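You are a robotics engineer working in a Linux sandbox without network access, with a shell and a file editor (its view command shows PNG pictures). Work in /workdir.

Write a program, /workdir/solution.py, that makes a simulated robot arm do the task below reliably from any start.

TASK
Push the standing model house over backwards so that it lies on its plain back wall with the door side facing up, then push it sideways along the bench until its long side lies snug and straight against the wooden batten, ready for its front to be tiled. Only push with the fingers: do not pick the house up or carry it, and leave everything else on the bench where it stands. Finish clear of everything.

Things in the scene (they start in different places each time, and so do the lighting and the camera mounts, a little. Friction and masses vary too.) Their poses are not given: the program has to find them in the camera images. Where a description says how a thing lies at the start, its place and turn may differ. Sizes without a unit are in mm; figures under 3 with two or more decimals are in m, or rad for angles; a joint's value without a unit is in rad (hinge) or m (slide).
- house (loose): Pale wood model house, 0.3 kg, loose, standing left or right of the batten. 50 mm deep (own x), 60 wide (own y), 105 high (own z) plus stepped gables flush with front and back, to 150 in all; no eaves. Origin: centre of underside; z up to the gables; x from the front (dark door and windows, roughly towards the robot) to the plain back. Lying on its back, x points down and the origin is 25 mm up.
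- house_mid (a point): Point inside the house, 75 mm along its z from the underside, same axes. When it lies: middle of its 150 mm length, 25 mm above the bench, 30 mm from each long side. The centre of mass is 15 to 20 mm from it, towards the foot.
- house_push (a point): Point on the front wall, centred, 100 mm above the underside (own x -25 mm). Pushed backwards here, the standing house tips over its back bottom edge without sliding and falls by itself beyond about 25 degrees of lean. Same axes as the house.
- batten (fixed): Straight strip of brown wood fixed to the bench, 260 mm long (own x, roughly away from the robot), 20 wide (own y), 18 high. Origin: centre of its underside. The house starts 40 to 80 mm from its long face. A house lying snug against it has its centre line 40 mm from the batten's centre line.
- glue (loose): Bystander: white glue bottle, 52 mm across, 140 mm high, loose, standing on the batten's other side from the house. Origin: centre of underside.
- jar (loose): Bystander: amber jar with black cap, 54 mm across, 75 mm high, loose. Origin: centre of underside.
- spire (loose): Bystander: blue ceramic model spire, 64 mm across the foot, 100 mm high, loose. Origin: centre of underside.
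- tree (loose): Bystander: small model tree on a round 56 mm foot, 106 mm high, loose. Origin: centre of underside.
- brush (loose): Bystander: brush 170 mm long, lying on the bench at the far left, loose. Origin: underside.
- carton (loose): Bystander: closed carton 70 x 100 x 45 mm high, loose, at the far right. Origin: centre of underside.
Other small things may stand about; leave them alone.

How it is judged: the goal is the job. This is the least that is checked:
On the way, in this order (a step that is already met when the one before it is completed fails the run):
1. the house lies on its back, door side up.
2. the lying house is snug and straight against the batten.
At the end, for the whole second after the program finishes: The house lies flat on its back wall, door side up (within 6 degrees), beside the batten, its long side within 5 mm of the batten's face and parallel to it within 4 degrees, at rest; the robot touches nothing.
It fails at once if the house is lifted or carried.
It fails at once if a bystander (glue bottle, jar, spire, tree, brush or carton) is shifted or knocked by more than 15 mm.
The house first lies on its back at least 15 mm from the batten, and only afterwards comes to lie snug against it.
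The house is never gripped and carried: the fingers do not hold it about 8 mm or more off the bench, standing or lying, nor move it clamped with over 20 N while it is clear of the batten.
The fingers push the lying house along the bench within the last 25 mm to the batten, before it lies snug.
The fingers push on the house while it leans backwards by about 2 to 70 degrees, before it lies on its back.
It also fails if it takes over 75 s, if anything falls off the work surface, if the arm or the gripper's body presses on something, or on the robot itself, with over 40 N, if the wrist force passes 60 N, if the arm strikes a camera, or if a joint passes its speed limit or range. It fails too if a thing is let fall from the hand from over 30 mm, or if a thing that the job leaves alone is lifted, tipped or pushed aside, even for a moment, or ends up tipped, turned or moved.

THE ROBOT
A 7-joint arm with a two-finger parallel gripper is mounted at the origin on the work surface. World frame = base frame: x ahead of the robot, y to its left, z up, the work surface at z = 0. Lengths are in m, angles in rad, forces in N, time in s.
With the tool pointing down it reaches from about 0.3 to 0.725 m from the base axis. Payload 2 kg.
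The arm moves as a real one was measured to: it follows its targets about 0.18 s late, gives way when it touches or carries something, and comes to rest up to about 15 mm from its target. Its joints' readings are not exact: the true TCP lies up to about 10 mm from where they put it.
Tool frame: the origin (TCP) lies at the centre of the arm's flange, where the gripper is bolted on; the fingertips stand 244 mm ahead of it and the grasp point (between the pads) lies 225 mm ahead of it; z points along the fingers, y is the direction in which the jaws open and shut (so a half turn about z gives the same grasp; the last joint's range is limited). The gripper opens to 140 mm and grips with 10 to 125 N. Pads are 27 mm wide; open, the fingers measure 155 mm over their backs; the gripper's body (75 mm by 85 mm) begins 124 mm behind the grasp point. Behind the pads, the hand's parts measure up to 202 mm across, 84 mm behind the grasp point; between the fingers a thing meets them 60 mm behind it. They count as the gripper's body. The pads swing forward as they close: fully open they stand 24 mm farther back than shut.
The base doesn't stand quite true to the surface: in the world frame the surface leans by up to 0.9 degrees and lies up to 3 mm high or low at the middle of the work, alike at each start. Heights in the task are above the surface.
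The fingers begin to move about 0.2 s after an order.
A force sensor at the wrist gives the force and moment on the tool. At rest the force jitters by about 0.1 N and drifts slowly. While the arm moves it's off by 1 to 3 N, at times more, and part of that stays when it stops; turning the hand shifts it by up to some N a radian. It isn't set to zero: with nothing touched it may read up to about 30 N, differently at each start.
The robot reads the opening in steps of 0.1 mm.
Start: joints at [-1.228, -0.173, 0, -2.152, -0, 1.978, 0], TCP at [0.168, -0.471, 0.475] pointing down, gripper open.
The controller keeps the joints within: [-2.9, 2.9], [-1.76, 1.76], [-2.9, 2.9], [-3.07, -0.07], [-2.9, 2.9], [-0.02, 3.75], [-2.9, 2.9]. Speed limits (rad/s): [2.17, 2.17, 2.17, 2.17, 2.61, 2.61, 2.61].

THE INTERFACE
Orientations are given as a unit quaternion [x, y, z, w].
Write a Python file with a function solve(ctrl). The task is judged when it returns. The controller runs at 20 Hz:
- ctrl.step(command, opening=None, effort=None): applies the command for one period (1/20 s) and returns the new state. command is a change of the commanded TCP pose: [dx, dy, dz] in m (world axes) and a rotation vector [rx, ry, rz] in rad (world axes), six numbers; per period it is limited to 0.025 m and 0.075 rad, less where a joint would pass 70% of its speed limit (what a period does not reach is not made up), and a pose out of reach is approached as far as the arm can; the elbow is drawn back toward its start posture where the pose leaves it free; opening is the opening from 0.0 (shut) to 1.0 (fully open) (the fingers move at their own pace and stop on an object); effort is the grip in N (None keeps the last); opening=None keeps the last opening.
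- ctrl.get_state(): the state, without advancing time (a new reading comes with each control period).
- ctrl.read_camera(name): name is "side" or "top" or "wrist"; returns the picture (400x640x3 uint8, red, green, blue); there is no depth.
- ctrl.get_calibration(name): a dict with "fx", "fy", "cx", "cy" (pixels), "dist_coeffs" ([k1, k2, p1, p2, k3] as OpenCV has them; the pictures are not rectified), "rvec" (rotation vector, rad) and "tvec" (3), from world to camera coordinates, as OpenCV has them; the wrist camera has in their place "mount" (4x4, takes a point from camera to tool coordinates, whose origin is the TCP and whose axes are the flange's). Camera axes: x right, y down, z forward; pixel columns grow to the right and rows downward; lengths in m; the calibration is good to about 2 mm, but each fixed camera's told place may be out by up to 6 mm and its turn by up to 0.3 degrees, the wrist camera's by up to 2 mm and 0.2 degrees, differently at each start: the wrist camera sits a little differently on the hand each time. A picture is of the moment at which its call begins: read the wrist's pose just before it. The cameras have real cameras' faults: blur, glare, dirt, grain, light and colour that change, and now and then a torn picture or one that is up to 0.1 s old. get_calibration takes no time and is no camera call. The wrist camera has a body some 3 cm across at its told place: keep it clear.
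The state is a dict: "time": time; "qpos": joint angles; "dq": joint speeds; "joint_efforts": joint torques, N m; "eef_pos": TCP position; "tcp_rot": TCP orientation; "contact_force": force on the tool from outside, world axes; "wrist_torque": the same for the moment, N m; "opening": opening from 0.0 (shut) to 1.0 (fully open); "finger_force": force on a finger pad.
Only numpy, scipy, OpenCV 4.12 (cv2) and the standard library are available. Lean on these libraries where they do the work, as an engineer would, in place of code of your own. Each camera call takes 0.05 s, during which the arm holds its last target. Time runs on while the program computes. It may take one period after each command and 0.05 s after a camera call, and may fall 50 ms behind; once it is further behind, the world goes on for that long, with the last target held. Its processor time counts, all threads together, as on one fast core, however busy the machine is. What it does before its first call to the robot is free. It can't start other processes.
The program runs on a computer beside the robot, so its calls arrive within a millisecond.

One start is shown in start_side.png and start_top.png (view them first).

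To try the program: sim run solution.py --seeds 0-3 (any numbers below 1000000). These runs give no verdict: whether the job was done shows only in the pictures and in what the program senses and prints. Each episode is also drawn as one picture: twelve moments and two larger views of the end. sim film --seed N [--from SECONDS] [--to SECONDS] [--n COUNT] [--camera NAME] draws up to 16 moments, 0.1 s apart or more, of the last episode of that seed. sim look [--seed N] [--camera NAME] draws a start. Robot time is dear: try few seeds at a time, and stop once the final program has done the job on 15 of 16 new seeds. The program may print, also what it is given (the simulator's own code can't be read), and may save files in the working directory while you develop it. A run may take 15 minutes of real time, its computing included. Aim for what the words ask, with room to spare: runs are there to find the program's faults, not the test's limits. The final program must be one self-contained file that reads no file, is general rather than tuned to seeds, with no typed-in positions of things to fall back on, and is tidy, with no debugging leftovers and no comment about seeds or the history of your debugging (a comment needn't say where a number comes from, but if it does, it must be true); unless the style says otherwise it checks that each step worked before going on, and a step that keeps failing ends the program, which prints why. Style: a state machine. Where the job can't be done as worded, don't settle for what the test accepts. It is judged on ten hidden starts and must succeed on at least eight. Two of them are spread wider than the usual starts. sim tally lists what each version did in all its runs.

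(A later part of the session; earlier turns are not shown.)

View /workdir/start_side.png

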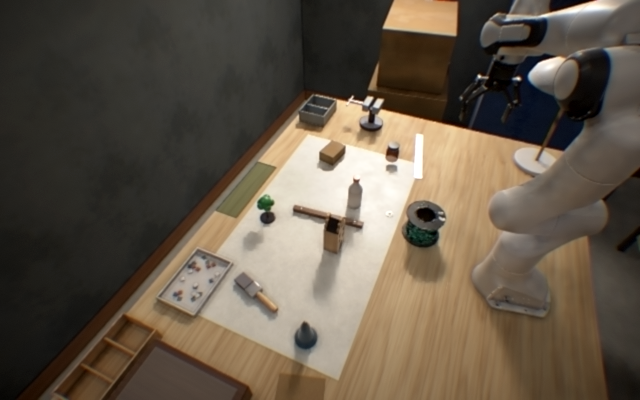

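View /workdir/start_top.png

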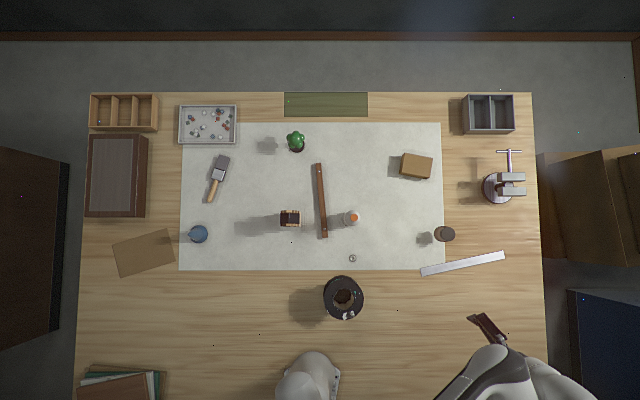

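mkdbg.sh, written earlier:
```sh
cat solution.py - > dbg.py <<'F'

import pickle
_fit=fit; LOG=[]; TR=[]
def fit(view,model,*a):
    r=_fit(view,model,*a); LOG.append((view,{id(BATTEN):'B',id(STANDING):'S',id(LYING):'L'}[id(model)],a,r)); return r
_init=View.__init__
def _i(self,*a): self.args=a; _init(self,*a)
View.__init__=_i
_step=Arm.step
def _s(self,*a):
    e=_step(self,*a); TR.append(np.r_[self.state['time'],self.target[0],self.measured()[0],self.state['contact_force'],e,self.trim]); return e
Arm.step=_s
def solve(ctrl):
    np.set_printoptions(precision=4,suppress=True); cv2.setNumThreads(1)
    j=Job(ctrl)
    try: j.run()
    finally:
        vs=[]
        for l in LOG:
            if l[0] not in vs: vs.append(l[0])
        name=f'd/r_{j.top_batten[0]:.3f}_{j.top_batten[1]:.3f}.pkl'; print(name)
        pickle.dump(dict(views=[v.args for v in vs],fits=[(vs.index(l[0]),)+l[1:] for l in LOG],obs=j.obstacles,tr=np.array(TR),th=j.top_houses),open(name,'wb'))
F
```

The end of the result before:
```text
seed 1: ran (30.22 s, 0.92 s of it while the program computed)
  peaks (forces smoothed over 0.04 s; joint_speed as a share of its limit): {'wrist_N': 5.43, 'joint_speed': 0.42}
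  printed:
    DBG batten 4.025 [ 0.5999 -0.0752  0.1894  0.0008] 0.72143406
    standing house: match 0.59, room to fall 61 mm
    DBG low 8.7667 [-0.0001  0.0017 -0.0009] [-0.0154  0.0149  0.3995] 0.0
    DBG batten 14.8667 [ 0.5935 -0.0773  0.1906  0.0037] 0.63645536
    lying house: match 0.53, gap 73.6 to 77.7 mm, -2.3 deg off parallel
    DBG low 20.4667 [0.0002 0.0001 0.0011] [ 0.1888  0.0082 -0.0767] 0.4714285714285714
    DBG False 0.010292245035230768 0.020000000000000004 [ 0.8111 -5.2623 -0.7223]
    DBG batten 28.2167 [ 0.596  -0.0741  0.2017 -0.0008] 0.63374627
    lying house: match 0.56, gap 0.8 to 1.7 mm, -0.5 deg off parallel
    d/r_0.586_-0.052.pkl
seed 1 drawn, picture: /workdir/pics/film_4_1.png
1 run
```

```bash
cd /workdir; cat > show.py <<'E'
import solution as S,sys
from dev import *
M=dict(B=S.BATTEN,S=S.STANDING,L=S.LYING);o=[]
for f in sys.argv[1:]:
    d=pickle.load(open(f,'rb'))
    for i,a in enumerate(d['views']):
        if i==0: continue
        v=S.View(*a);it=[(M[m],r[0]) for j,m,_,r in d['fits'] if j==i]
        im=overlay(S,v,it,2,half=None)
        if i==1 and d['obs'] is not None:
            for q in v.project(d['obs']): cv2.circle(im,tuple((q*2).astype(int)),1,(255,0,255),-1)
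        o.append(im[:640,240:1040])
tile(o,3)
E
python3 show.py d/r_0.586_-0.052.pkl; python3 -c "
import pickle,numpy as np
np.set_printoptions(precision=4,suppress=True,linewidth=170)
t=pickle.load(open('d/r_0.586_-0.052.pkl','rb'))['tr'];print(t[(t[:,0]>20.3)&(t[:,0]<26)][::3,:13])"
```

View /workdir/m.png

View /workdir/pics/film_4_1.png

```text
[[ 20.3167   0.6456  -0.2432   0.0113   0.6461  -0.2426   0.0134   1.5727 -10.5865  -5.0575  -0.0005  -0.0005  -0.0021]
 [ 20.4667   0.6456  -0.2432   0.0113   0.6458  -0.243    0.0125   1.842  -10.7695  -5.12    -0.0002  -0.0001  -0.0011]
 [ 20.6167   0.6446  -0.238    0.0113   0.6455  -0.2429   0.0114   1.3412 -11.2588  -4.8319   0.0001  -0.0003  -0.    ]
 [ 20.7667   0.6436  -0.2329   0.0113   0.6458  -0.2399   0.0097   1.6464 -10.9437  -4.8152  -0.0009   0.0001   0.0016]
 [ 20.9167   0.6426  -0.2278   0.0113   0.6463  -0.2355   0.0075   1.2408 -11.037   -5.2097  -0.0024   0.0009   0.0038]
 [ 21.0667   0.6416  -0.2226   0.0113   0.6466  -0.2312   0.0055   1.6399 -10.9294  -4.8456  -0.0036   0.0017   0.0059]
 [ 21.2167   0.6407  -0.2175   0.0113   0.646   -0.2266   0.005    1.5486 -10.8662  -5.1867  -0.004    0.0022   0.0063]
 [ 21.3667   0.6397  -0.2124   0.0113   0.6451  -0.2217   0.0061   2.2598 -11.5117  -5.5975  -0.0041   0.0025   0.0052]
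 [ 21.5167   0.6387  -0.2072   0.0113   0.6441  -0.217    0.0071   1.9359 -11.2887  -6.1111  -0.0041   0.003    0.0042]
 [ 21.6667   0.6377  -0.2021   0.0113   0.6422  -0.2121   0.0076   1.9304 -11.5643  -5.5351  -0.0032   0.0031   0.0037]
 [ 21.8167   0.6367  -0.197    0.0113   0.6403  -0.2065   0.0081   2.134  -11.3101  -5.3101  -0.0023   0.0027   0.0033]
 [ 21.9667   0.6357  -0.1918   0.0113   0.6386  -0.2007   0.0086   1.6647 -11.6025  -6.1886  -0.0016   0.002    0.0027]
 [ 22.1167   0.6347  -0.1867   0.0113   0.6371  -0.195    0.0093   2.1302 -11.1376  -6.0844  -0.001    0.0015   0.0021]
 [ 22.2667   0.6337  -0.1816   0.0113   0.6357  -0.1896   0.0097   2.6361 -11.5107  -5.8214  -0.0006   0.0012   0.0016]
 [ 22.4167   0.6327  -0.1764   0.0113   0.6343  -0.1843   0.0101   1.8926 -11.7501  -6.007   -0.0003   0.001    0.0013]
 [ 22.5667   0.6317  -0.1713   0.0113   0.6331  -0.1789   0.0102   2.12   -11.2308  -5.8738  -0.       0.0007   0.0011]
 [ 22.7167   0.6308  -0.1662   0.0113   0.6319  -0.1735   0.0104   1.8184 -11.9487  -5.7838   0.0001   0.0005   0.001 ]
 [ 22.8667   0.6298  -0.161    0.0113   0.6309  -0.1682   0.0105   2.1821 -11.5144  -5.7476   0.0002   0.0003   0.0008]
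 [ 23.0167   0.6294  -0.1593   0.0113   0.6299  -0.1632   0.0107   1.949  -10.9401  -5.7973   0.0002   0.0004   0.0006]
 [ 23.1667   0.6291  -0.1576   0.0113   0.6292  -0.1602   0.0111   2.2125 -11.6008  -5.8007   0.0004   0.0003   0.0003]
 [ 23.3167   0.6288  -0.1558   0.0113   0.6287  -0.1587   0.0113   1.9104 -11.6376  -5.7633   0.0005   0.0006   0.0001]
 [ 23.4667   0.6284  -0.1541   0.0113   0.6283  -0.1574   0.0113   2.0275 -11.6282  -5.5227   0.0006   0.001    0.    ]
 [ 23.6167   0.6281  -0.1523   0.0113   0.628   -0.1557   0.0113   2.007  -11.687   -5.5886   0.0006   0.0011   0.    ]
 [ 23.7667   0.6278  -0.1506   0.0113   0.6276  -0.1539   0.0114   2.1271 -11.6399  -5.6763   0.0006   0.001   -0.    ]
 [ 23.9167   0.6274  -0.1489   0.0113   0.6273  -0.152    0.0114   1.7631 -11.864   -5.7458   0.0005   0.0008  -0.    ]
 [ 24.0667   0.6271  -0.1471   0.0113   0.6271  -0.1502   0.0114   1.8044 -11.5427  -5.8659   0.0005   0.0007  -0.0001]
 [ 24.2167   0.6267  -0.1454   0.0113   0.6268  -0.1484   0.0114   1.6776 -11.3029  -5.4653   0.0004   0.0007  -0.0001]
 [ 24.3667   0.6264  -0.1436   0.0113   0.6266  -0.1467   0.0115   2.0038 -11.58    -5.6818   0.0003   0.0007  -0.0001]
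 [ 24.5167   0.6261  -0.1419   0.0113   0.6267  -0.1455   0.0115   1.8982 -12.3943  -5.7646  -0.0002   0.0013  -0.0002]
 [ 24.6667   0.6257  -0.1402   0.0113   0.6267  -0.1455   0.0116   2.0487 -13.0538  -5.6131  -0.0005   0.003   -0.0002]
 [ 24.8167   0.6254  -0.1384   0.0113   0.6268  -0.1453   0.0117   2.1108 -13.8025  -5.7661  -0.001    0.0045  -0.0003]
 [ 24.9667   0.6251  -0.1367   0.0113   0.6268  -0.1451   0.0117   2.3935 -14.7282  -5.8993  -0.0013   0.0061  -0.0004]
 [ 25.1167   0.6248  -0.1355   0.0113   0.6268  -0.145    0.0118   2.5545 -15.744   -5.8061  -0.0017   0.0078  -0.0004]
 [ 25.2667   0.6248  -0.1355   0.0113   0.6269  -0.145    0.0118   2.7359 -16.0461  -5.7063  -0.002    0.0095  -0.0005]
 [ 25.4167   0.6256  -0.1392   0.0114   0.6269  -0.145    0.0118   2.3306 -15.726   -5.9582  -0.002    0.0095  -0.0005]
 [ 25.5667   0.6273  -0.1477   0.0116   0.6268  -0.1452   0.0118   2.8115 -13.893   -5.6023  -0.0016   0.008   -0.0004]
 [ 25.7167   0.6288  -0.1551   0.0118   0.6267  -0.1456   0.0118   2.8479 -10.9952  -5.2862  -0.       0.001   -0.0002]
 [ 25.8667   0.6291  -0.1568   0.0126   0.6264  -0.147    0.0118   1.6635 -10.1254  -5.1468   0.002   -0.0061  -0.0001]]
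```

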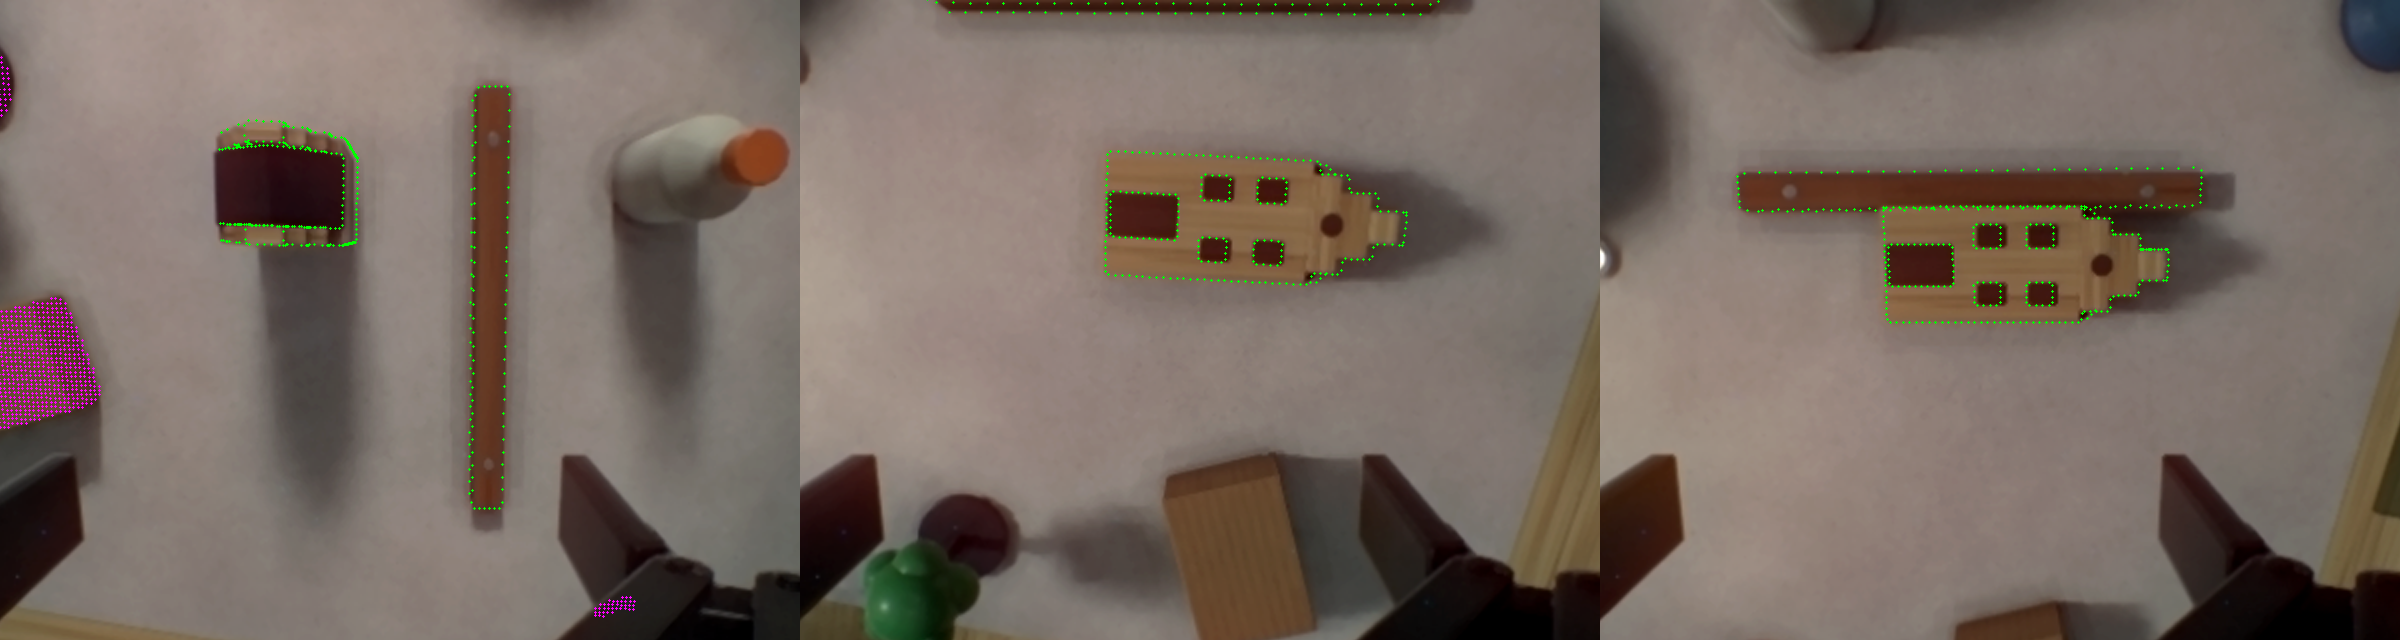

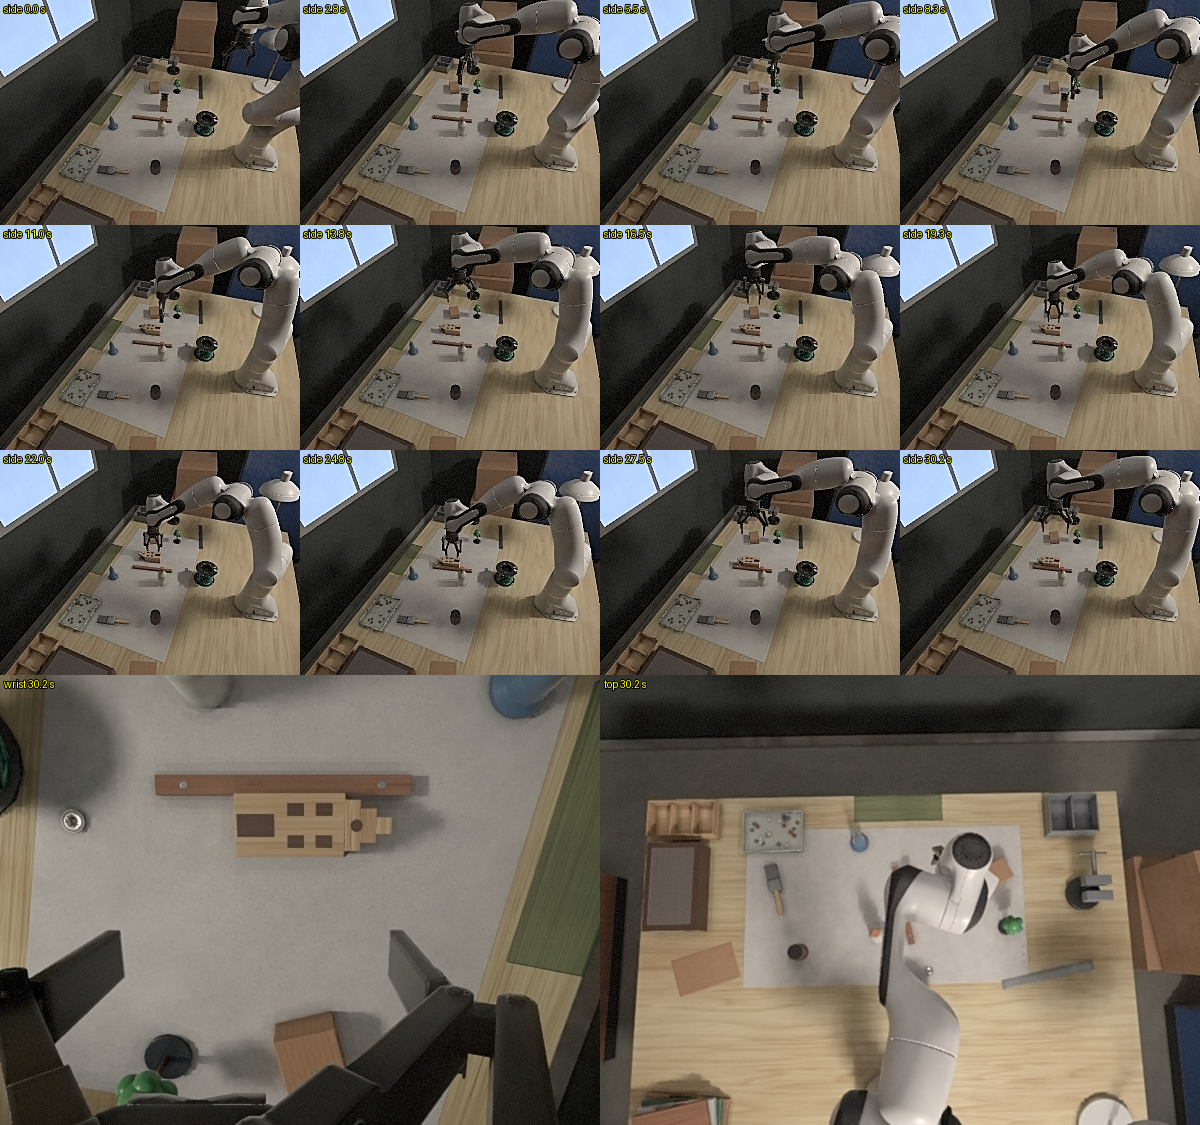

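```bash
cd /workdir; python3 - <<'E'
import pickle,numpy as np,cv2,glob
for f in glob.glob('d/a_*.pkl')+['d/probe.pkl']:
    d=pickle.load(open(f,'rb'));c=(d[0] if len(d)==2 else d[1])['wrist'];M=np.linalg.inv(c['mount'])
    K=np.array([[c['fx'],0,c['cx']],[0,c['fy'],c['cy']],[0,0,1]])
    P=np.array([[x,y,.22] for y in(.07,-.07) for x in(-.0135,.0135)])
    print(cv2.projectPoints(P,cv2.Rodrigues(M[:3,:3])[0],M[:3,3],K,c['dist_coeffs'])[0].round(1).ravel(),c['mount'][:3,3])
s=open('solution.py').read()
s=s.replace('''        start = push_start(self.batten, self.house)
        view = self.look(offset(start, 0.06, turn=np.pi), 0.43)
''','''        along, left, _ = to_local(self.batten, to_world(self.house, [PUSH_CENTRE, 0, 0]))
        view = self.look(offset(self.batten, along, left / 2, np.sign(left) * np.pi / 2), 0.43)
''')
s=s.replace("rotation, 0.06)","rotation, 0.12)").replace("LOW_HEIGHT = 13","LOW_HEIGHT = 15").replace("stroke + 20 * MM) * forward, 0.012, PRESS_FORCE","stroke + 30 * MM) * forward, 0.015, PRESS_FORCE").replace("PRESS_FORCE = 7.0","PRESS_FORCE = 6.0")
open('solution.py','w').write(s)
E
sh mkdbg.sh; sed -i 's/^    try: j.run()/    try: j.run(); touch(j)/' dbg.py; cat >> dbg.py <<'E'
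def touch(j):
    st=offset(push_start(j.batten,j.house),-0.01); j.lower(st,.015,PUSH_OPENING,st[2]+np.pi,0.)
    t=j.arm.target[0]; print('touch',j.arm.feel(t-.04*UP,.015,4.,j.arm.force()),(j.arm.measured()[0]-t)[2]+.015); j.rise()
E
sim run dbg.py --seeds 16;sim run dbg.py --seeds 3; sim run dbg.py --seeds 20
```

```text
[160.7 222.2 165.1 265.4 399.4 222.5 397.1 265.9] [-0.07259384 -0.02331941  0.0179832 ]
[160.7 222.2 165.1 265.4 399.4 222.6 397.  265.9] [-0.0725949  -0.02332507  0.01798636]
[160.7 222.2 165.1 265.4 399.4 222.5 397.1 265.9] [-0.07259329 -0.02331639  0.01798152]
seed 16: ran (48.04 s, 1.39 s of it while the program computed)
  peaks (forces smoothed over 0.04 s; joint_speed as a share of its limit): {'wrist_N': 8.28, 'joint_speed': 0.51}
  printed:
    DBG batten 4.6833 [ 0.7246  0.0081 -0.0793  0.003 ] 0.59330297
    standing house: match 0.55, room to fall -48 mm
    sliding it -80 mm, turning it 0 deg
    DBG low 10.175 [-0.0011  0.0001 -0.0004] [-0.1653  0.4631 -0.2255] 0.24285714285714285
    DBG batten 15.725 [ 0.7229  0.0064 -0.0788  0.0078] 0.588746
    standing house: match 0.49, room to fall 16 mm
    DBG low 19.6667 [0.0003 0.0002 0.0015] [-0.0101  0.1555  0.3077] 0.0
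    DBG batten 26.0667 [ 0.7219  0.0058 -0.0724  0.0026] 0.6574778
    lying house: match 0.51, gap 46.3 to 60.2 mm, 7.6 deg off parallel
    DBG low 30.9833 [0.0005 0.0007 0.0011] [-0.3004 -0.3356 -0.0071] 0.4714285714285714
    DBG True 0.010691412839149386 0.02338775510204083 [-0.5117 -8.1701  0.4147]
    DBG batten 38.0333 [ 0.7219  0.0069 -0.0756  0.0036] 0.62349784
    lying house: match 0.55, gap -0.0 to 0.1 mm, -0.1 deg off parallel
    DBG low 43.9917 [-0.0001 -0.0012  0.0008] [ 0.0035 -0.1223 -0.0875] 0.4714285714285714
    touch True -0.0012751195456454055
    d/r_0.708_0.017.pkl
seed 16 drawn, picture: /workdir/pics/film_5_16.png
1 run
seed 3: ran (49.97 s, 1.07 s of it while the program computed)
  peaks (forces smoothed over 0.04 s; joint_speed as a share of its limit): {'wrist_N': 7.87, 'joint_speed': 0.61}
  printed:
    DBG batten 4.075 [ 0.6462 -0.1072  0.0181 -0.0019] 0.5987119
    standing house: match 0.58, room to fall -16 mm
    sliding it 55 mm, turning it 15 deg
    DBG low 9.825 [ 0.0006 -0.0008  0.0011] [-0.08   -0.2457 -0.1203] 0.24285714285714285
    DBG batten 14.975 [ 0.6446 -0.1072  0.0245 -0.0015] 0.58898896
    standing house: match 0.61, room to fall 17 mm
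    DBG low 19.5083 [-0.0011 -0.0001  0.0009] [-0.23   -0.1957  0.2811] 0.0
    DBG batten 25.8583 [ 0.6449 -0.109   0.0198  0.0002] 0.68067497
    lying house: match 0.55, gap 51.5 to 61.5 mm, 5.5 deg off parallel
    DBG low 32.1 [-0.002   0.0002 -0.0001] [-0.1138  0.2973  0.1889] 0.4714285714285714
    DBG True 0.009180669549668952 0.022499999999999992 [ 0.4303 -7.9415  0.9694]
    DBG batten 39.1 [ 0.6453 -0.1085  0.0252  0.0009] 0.74892646
    lying house: match 0.60, gap -0.4 to -0.2 mm, -0.1 deg off parallel
    DBG low 45.6667 [-0.0025 -0.0002 -0.0006] [ 0.053   0.1759 -0.0565] 0.4714285714285714
    touch True 3.099823870481022e-05
    d/r_0.641_-0.097.pkl
seed 3 drawn, picture: /workdir/pics/film_6_3.png
1 run
seed 20: ran (23.1 s, 1.4 s of it while the program computed)
  peaks (forces smoothed over 0.04 s; joint_speed as a share of its limit): {'wrist_N': 5.46, 'joint_speed': 0.32}
  printed:
    DBG batten 4.55 [ 0.6613 -0.0779 -0.006   0.0037] 0.6091851
    standing house: match 0.57, room to fall -15 mm
    survey failed: the house has no room to fall, and no slide would give it any
    DBG batten 6.0167 [ 0.6612 -0.0787 -0.0028  0.003 ] 0.62575907
    standing house: match 0.55, room to fall -15 mm
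    survey failed: the house has no room to fall, and no slide would give it any
    DBG batten 7.4583 [ 0.6612 -0.0785 -0.0043  0.0037] 0.6218051
    standing house: match 0.55, room to fall -15 mm
    survey failed: the house has no room to fall, and no slide would give it any
    DBG batten 8.9417 [ 0.661  -0.0787 -0.0026  0.0034] 0.6219257
    standing house: match 0.55, room to fall -15 mm
    survey failed: the house has no room to fall, and no slide would give it any
    DBG batten 10.375 [ 0.661  -0.0787 -0.0042  0.0029] 0.6255347
    standing house: match 0.55, room to fall -15 mm
    survey failed: the house has no room to fall, and no slide would give it any
    DBG batten 11.9167 [ 0.6606 -0.0787 -0.0025  0.0032] 0.6230617
    standing house: match 0.55, room to fall -16 mm
    survey failed: the house has no room to fall, and no slide would give it any
    Giving up at 'survey', out of tries or time: the house has no room to fall, and no slide would give it any.
    DBG low 19.3 [ 0.0002 -0.0013  0.0001] [ 0.3391 -0.1324 -0.3288] 0.4714285714285714
    touch True 0.0022562364507064947
    d/r_0.653_-0.069.pkl
seed 20 drawn, picture: /workdir/pics/film_7_20.png
1 run
```

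```bash
cd /workdir; python3 show.py d/r_0.708_0.017.pkl d/r_0.641_-0.097.pkl;cp m.png m0.png; python3 show.py d/r_0.653_-0.069.pkl; python3 -c "
import cv2,numpy as np
a=cv2.imread('m0.png');b=cv2.imread('m.png');a[1280:,1600:]=b[:640,:800];cv2.imwrite('m.png',a)"
```

View /workdir/m.png

View /workdir/pics/film_5_16.png

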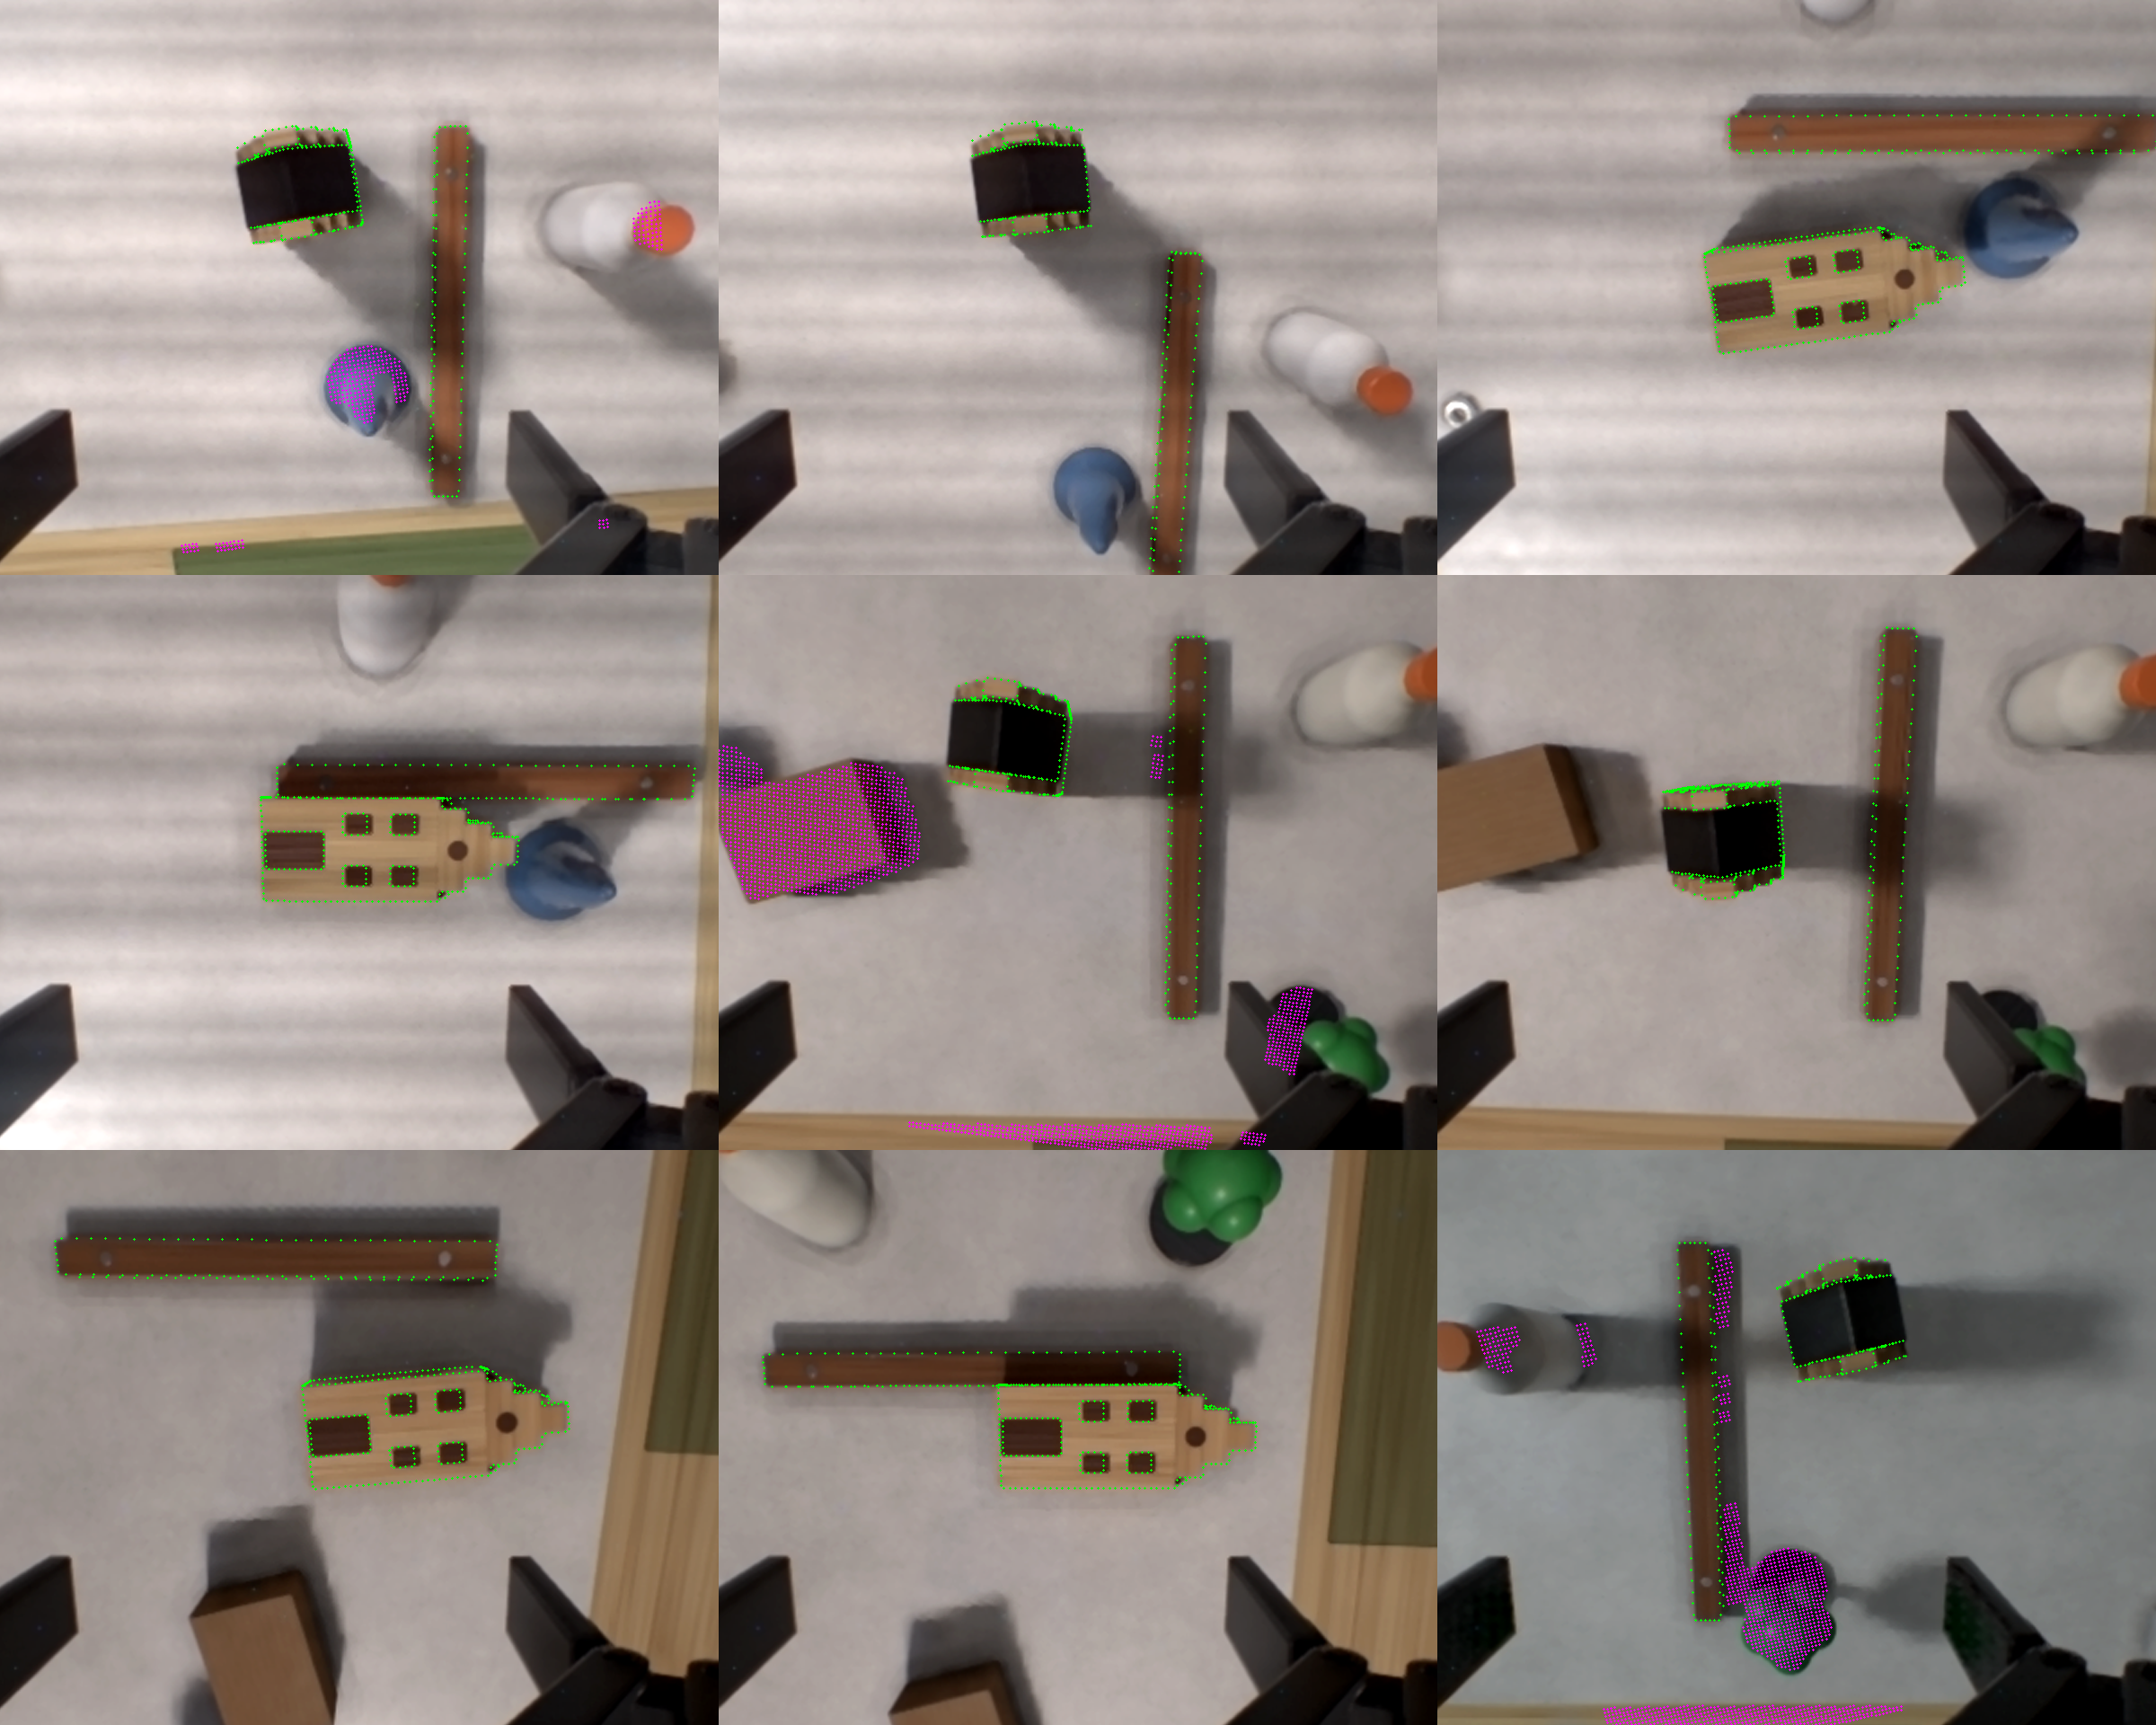

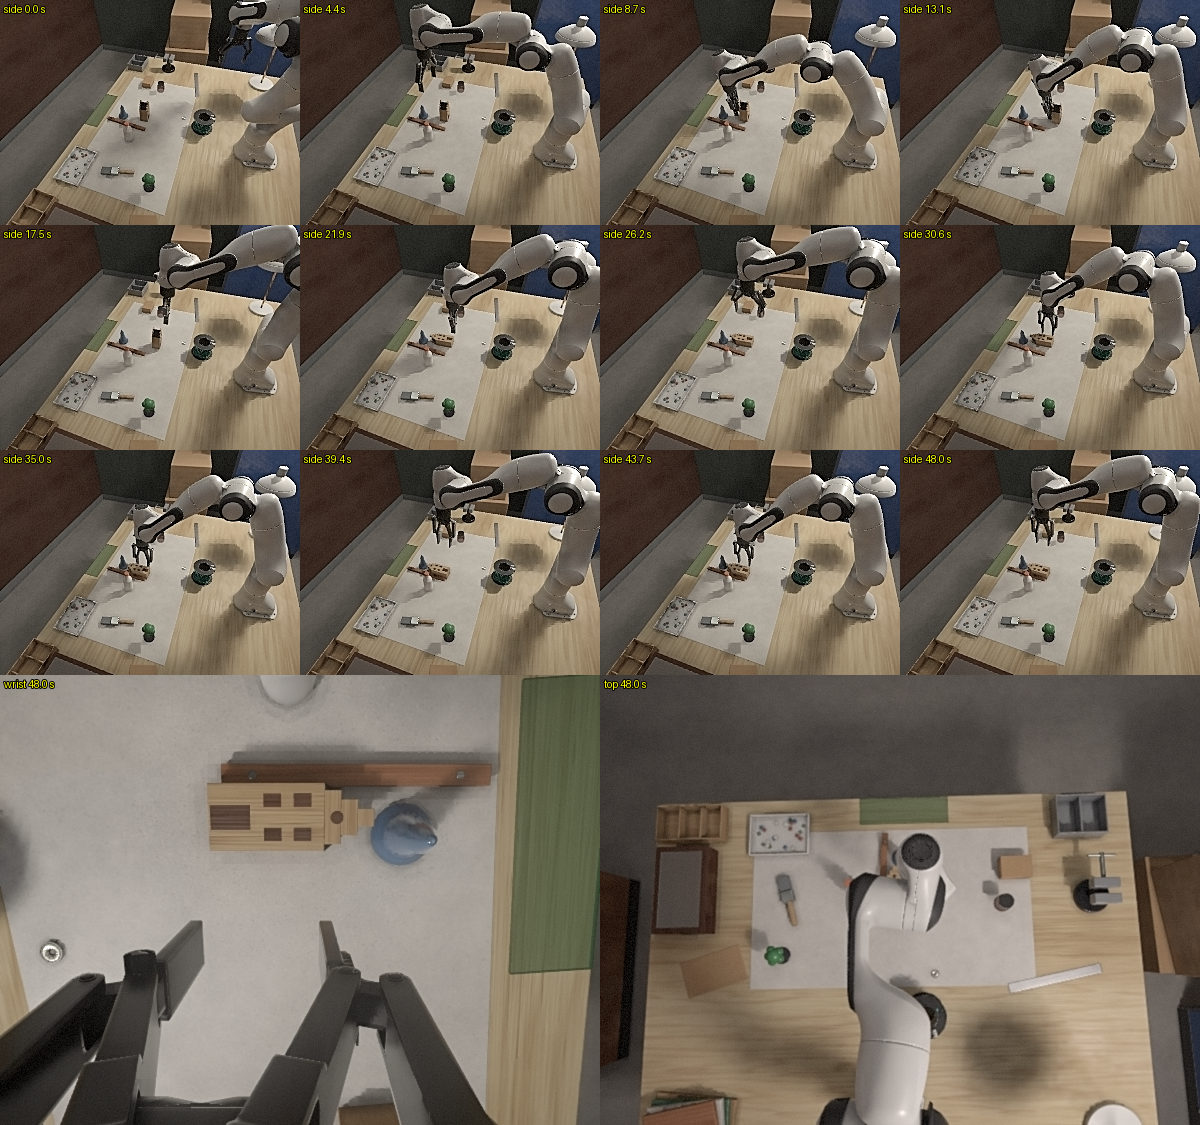

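```bash
cd /workdir; cat > num.py <<'E'
import solution as S,sys
from dev import *
np.set_printoptions(precision=1,suppress=True)
for f in sys.argv[1:]:
    d=pickle.load(open(f,'rb'));print(f)
    for j,m,a,(p,sc) in d['fits']:
        if j==0: continue
        if m=='B': b=p
        else: print(' ',m,'in batten',S.to_local(b,p[[0,1,3]])[:2]*1e3,round(np.degrees(p[2]-b[2]),1),'vs guess',S.to_local(a[0],p[[0,1,3]])[:2]*1e3,round(np.degrees(p[2]-a[0][2]),1),round(float(sc),2))
    print('  final clearance',round(1e3*S.clearance(d['obs'],S.to_world(p,S.LYING_OUTLINE)),1))
E
python3 num.py d/r_*.pkl
sh mkdbg.sh; sed 's/^    try: j.run()/    try: j.locate(); j.survey()\n    except StepFailed as e: print(e)/; s#d/r_#d/s_#' dbg.py > surv.py; for s in 2 8 11 17 21 23 31 32 37 39 40 9; do sim run surv.py --seeds $s | grep -v -e peaks -e drawn -e '1 run' -e printed; done
```

```text
d/r_0.586_-0.052.pkl
  S in batten [ -69.5 -111.9] -3.0 vs guess [-3.3  2.1] -1.4 0.59
  L in batten [ -36.2 -113.5] -2.3 vs guess [8.4 0. ] 0.7 0.53
  L in batten [-44.  -40.8] -0.5 vs guess [-7.2 -1.2] -0.5 0.56
  final clearance 152.3
d/r_0.641_-0.097.pkl
  S in batten [ -61.1 -111.8] -8.5 vs guess [-2.7  1.7] -4.0 0.58
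  S in batten [  -8.5 -103.2] 4.6 vs guess [-1.1  3. ] -1.4 0.61
  L in batten [  21.9 -101.4] 5.5 vs guess [ 4.9 -0.6] 0.8 0.55
  L in batten [ 20.7 -39.6] -0.1 vs guess [-0.7  0.5] -0.1 0.6
  final clearance 54.7
d/r_0.653_-0.069.pkl
  S in batten [-75.8  92.2] 12.8 vs guess [0.3 4. ] 0.2 0.57
  S in batten [-75.5  92.7] 12.3 vs guess [0.  0.2] -0.6 0.55
  S in batten [-75.6  92.4] 12.1 vs guess [-0.  -0.2] -0.2 0.55
  S in batten [-75.5  92.5] 12.3 vs guess [0. 0.] 0.2 0.55
  S in batten [-75.6  92.4] 12.2 vs guess [0. 0.] -0.2 0.55
  S in batten [-75.1  92.5] 12.0 vs guess [ 0.4 -0.1] -0.2 0.55
  final clearance 35.8
d/r_0.708_0.017.pkl
  S in batten [-90.1 -93.1] 8.5 vs guess [-5.6  3.7] 0.2 0.55
  S in batten [-168.2 -102.4] 7.5 vs guess [1.5 2.2] -1.0 0.49
  L in batten [-139.3 -100. ] 7.6 vs guess [ 4.5 -2.3] 0.2 0.51
  L in batten [-136.  -40.] -0.1 vs guess [3.7 0.5] -0.1 0.55
  final clearance 8.1
seed 2: ran (5.78 s, 0.33 s of it while the program computed)
    DBG batten 4.225 [ 0.6891 -0.0475 -0.1958  0.    ] 0.5412246
    standing house: match 0.56, room to fall 14 mm
    d/s_0.685_-0.036.pkl
seed 8: ran (6.51 s, 0.31 s of it while the program computed)
    DBG batten 4.95 [0.5006 0.1492 0.1131 0.0053] 0.6164599
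    standing house: match 0.61, room to fall 25 mm
    d/s_0.488_0.153.pkl
seed 11: ran (5.72 s, 0.32 s of it while the program computed)
    DBG batten 4.1417 [ 0.5264 -0.048  -0.2183  0.0023] 0.617206
    standing house: match 0.59, room to fall 40 mm
    d/s_0.511_-0.038.pkl
seed 17: ran (6.17 s, 0.38 s of it while the program computed)
    DBG batten 4.525 [ 0.6504 -0.0347 -0.0693 -0.0093] 0.628224
    standing house: match 0.60, room to fall 1 mm
    d/s_0.638_-0.033.pkl
seed 21: ran (6.32 s, 0.37 s of it while the program computed)
    DBG batten 4.7583 [ 0.6531 -0.0537 -0.1935  0.0059] 0.60302514
    standing house: match 0.59, room to fall -24 mm
    the house has no room to fall, and no slide would give it any
    d/s_0.650_-0.037.pkl
seed 23: ran (5.29 s, 0.34 s of it while the program computed)
    DBG batten 3.725 [ 0.5871 -0.0926 -0.1844  0.0015] 0.5594265
    standing house: match 0.50, room to fall 54 mm
    d/s_0.580_-0.081.pkl
seed 31: ran (5.93 s, 0.68 s of it while the program computed)
    DBG batten 4.1417 [ 0.646  -0.1179 -0.0357 -0.001 ] 0.43892047
    standing house: match 0.57, room to fall -1 mm
    d/s_0.649_-0.106.pkl
seed 32: ran (6.34 s, 0.29 s of it while the program computed)
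    DBG batten 4.7917 [ 0.5517  0.0563 -0.094   0.0059] 0.6192996
    standing house: match 0.61, room to fall 56 mm
    d/s_0.542_0.077.pkl
seed 37: ran (5.53 s, 0.43 s of it while the program computed)
    DBG batten 3.9083 [ 0.6257 -0.1141  0.0777 -0.0013] 0.6179911
    standing house: match 0.51, room to fall -7 mm
    d/s_0.623_-0.099.pkl
seed 39: ran (6.42 s, 0.32 s of it while the program computed)
    DBG batten 4.8917 [ 0.6032  0.0732 -0.0941 -0.0063] 0.62252724
    standing house: match 0.52, room to fall 26 mm
    d/s_0.593_0.064.pkl
seed 40: ran (6.39 s, 0.39 s of it while the program computed)
    DBG batten 4.825 [ 0.5713  0.0559 -0.2043  0.0045] 0.587932
    standing house: match 0.59, room to fall 37 mm
    d/s_0.556_0.063.pkl
seed 9: ran (5.84 s, 0.29 s of it while the program computed)
    DBG batten 4.3 [ 0.5563 -0.0622  0.1119  0.003 ] 0.5516425
    standing house: match 0.52, room to fall 67 mm
    d/s_0.557_-0.048.pkl
```

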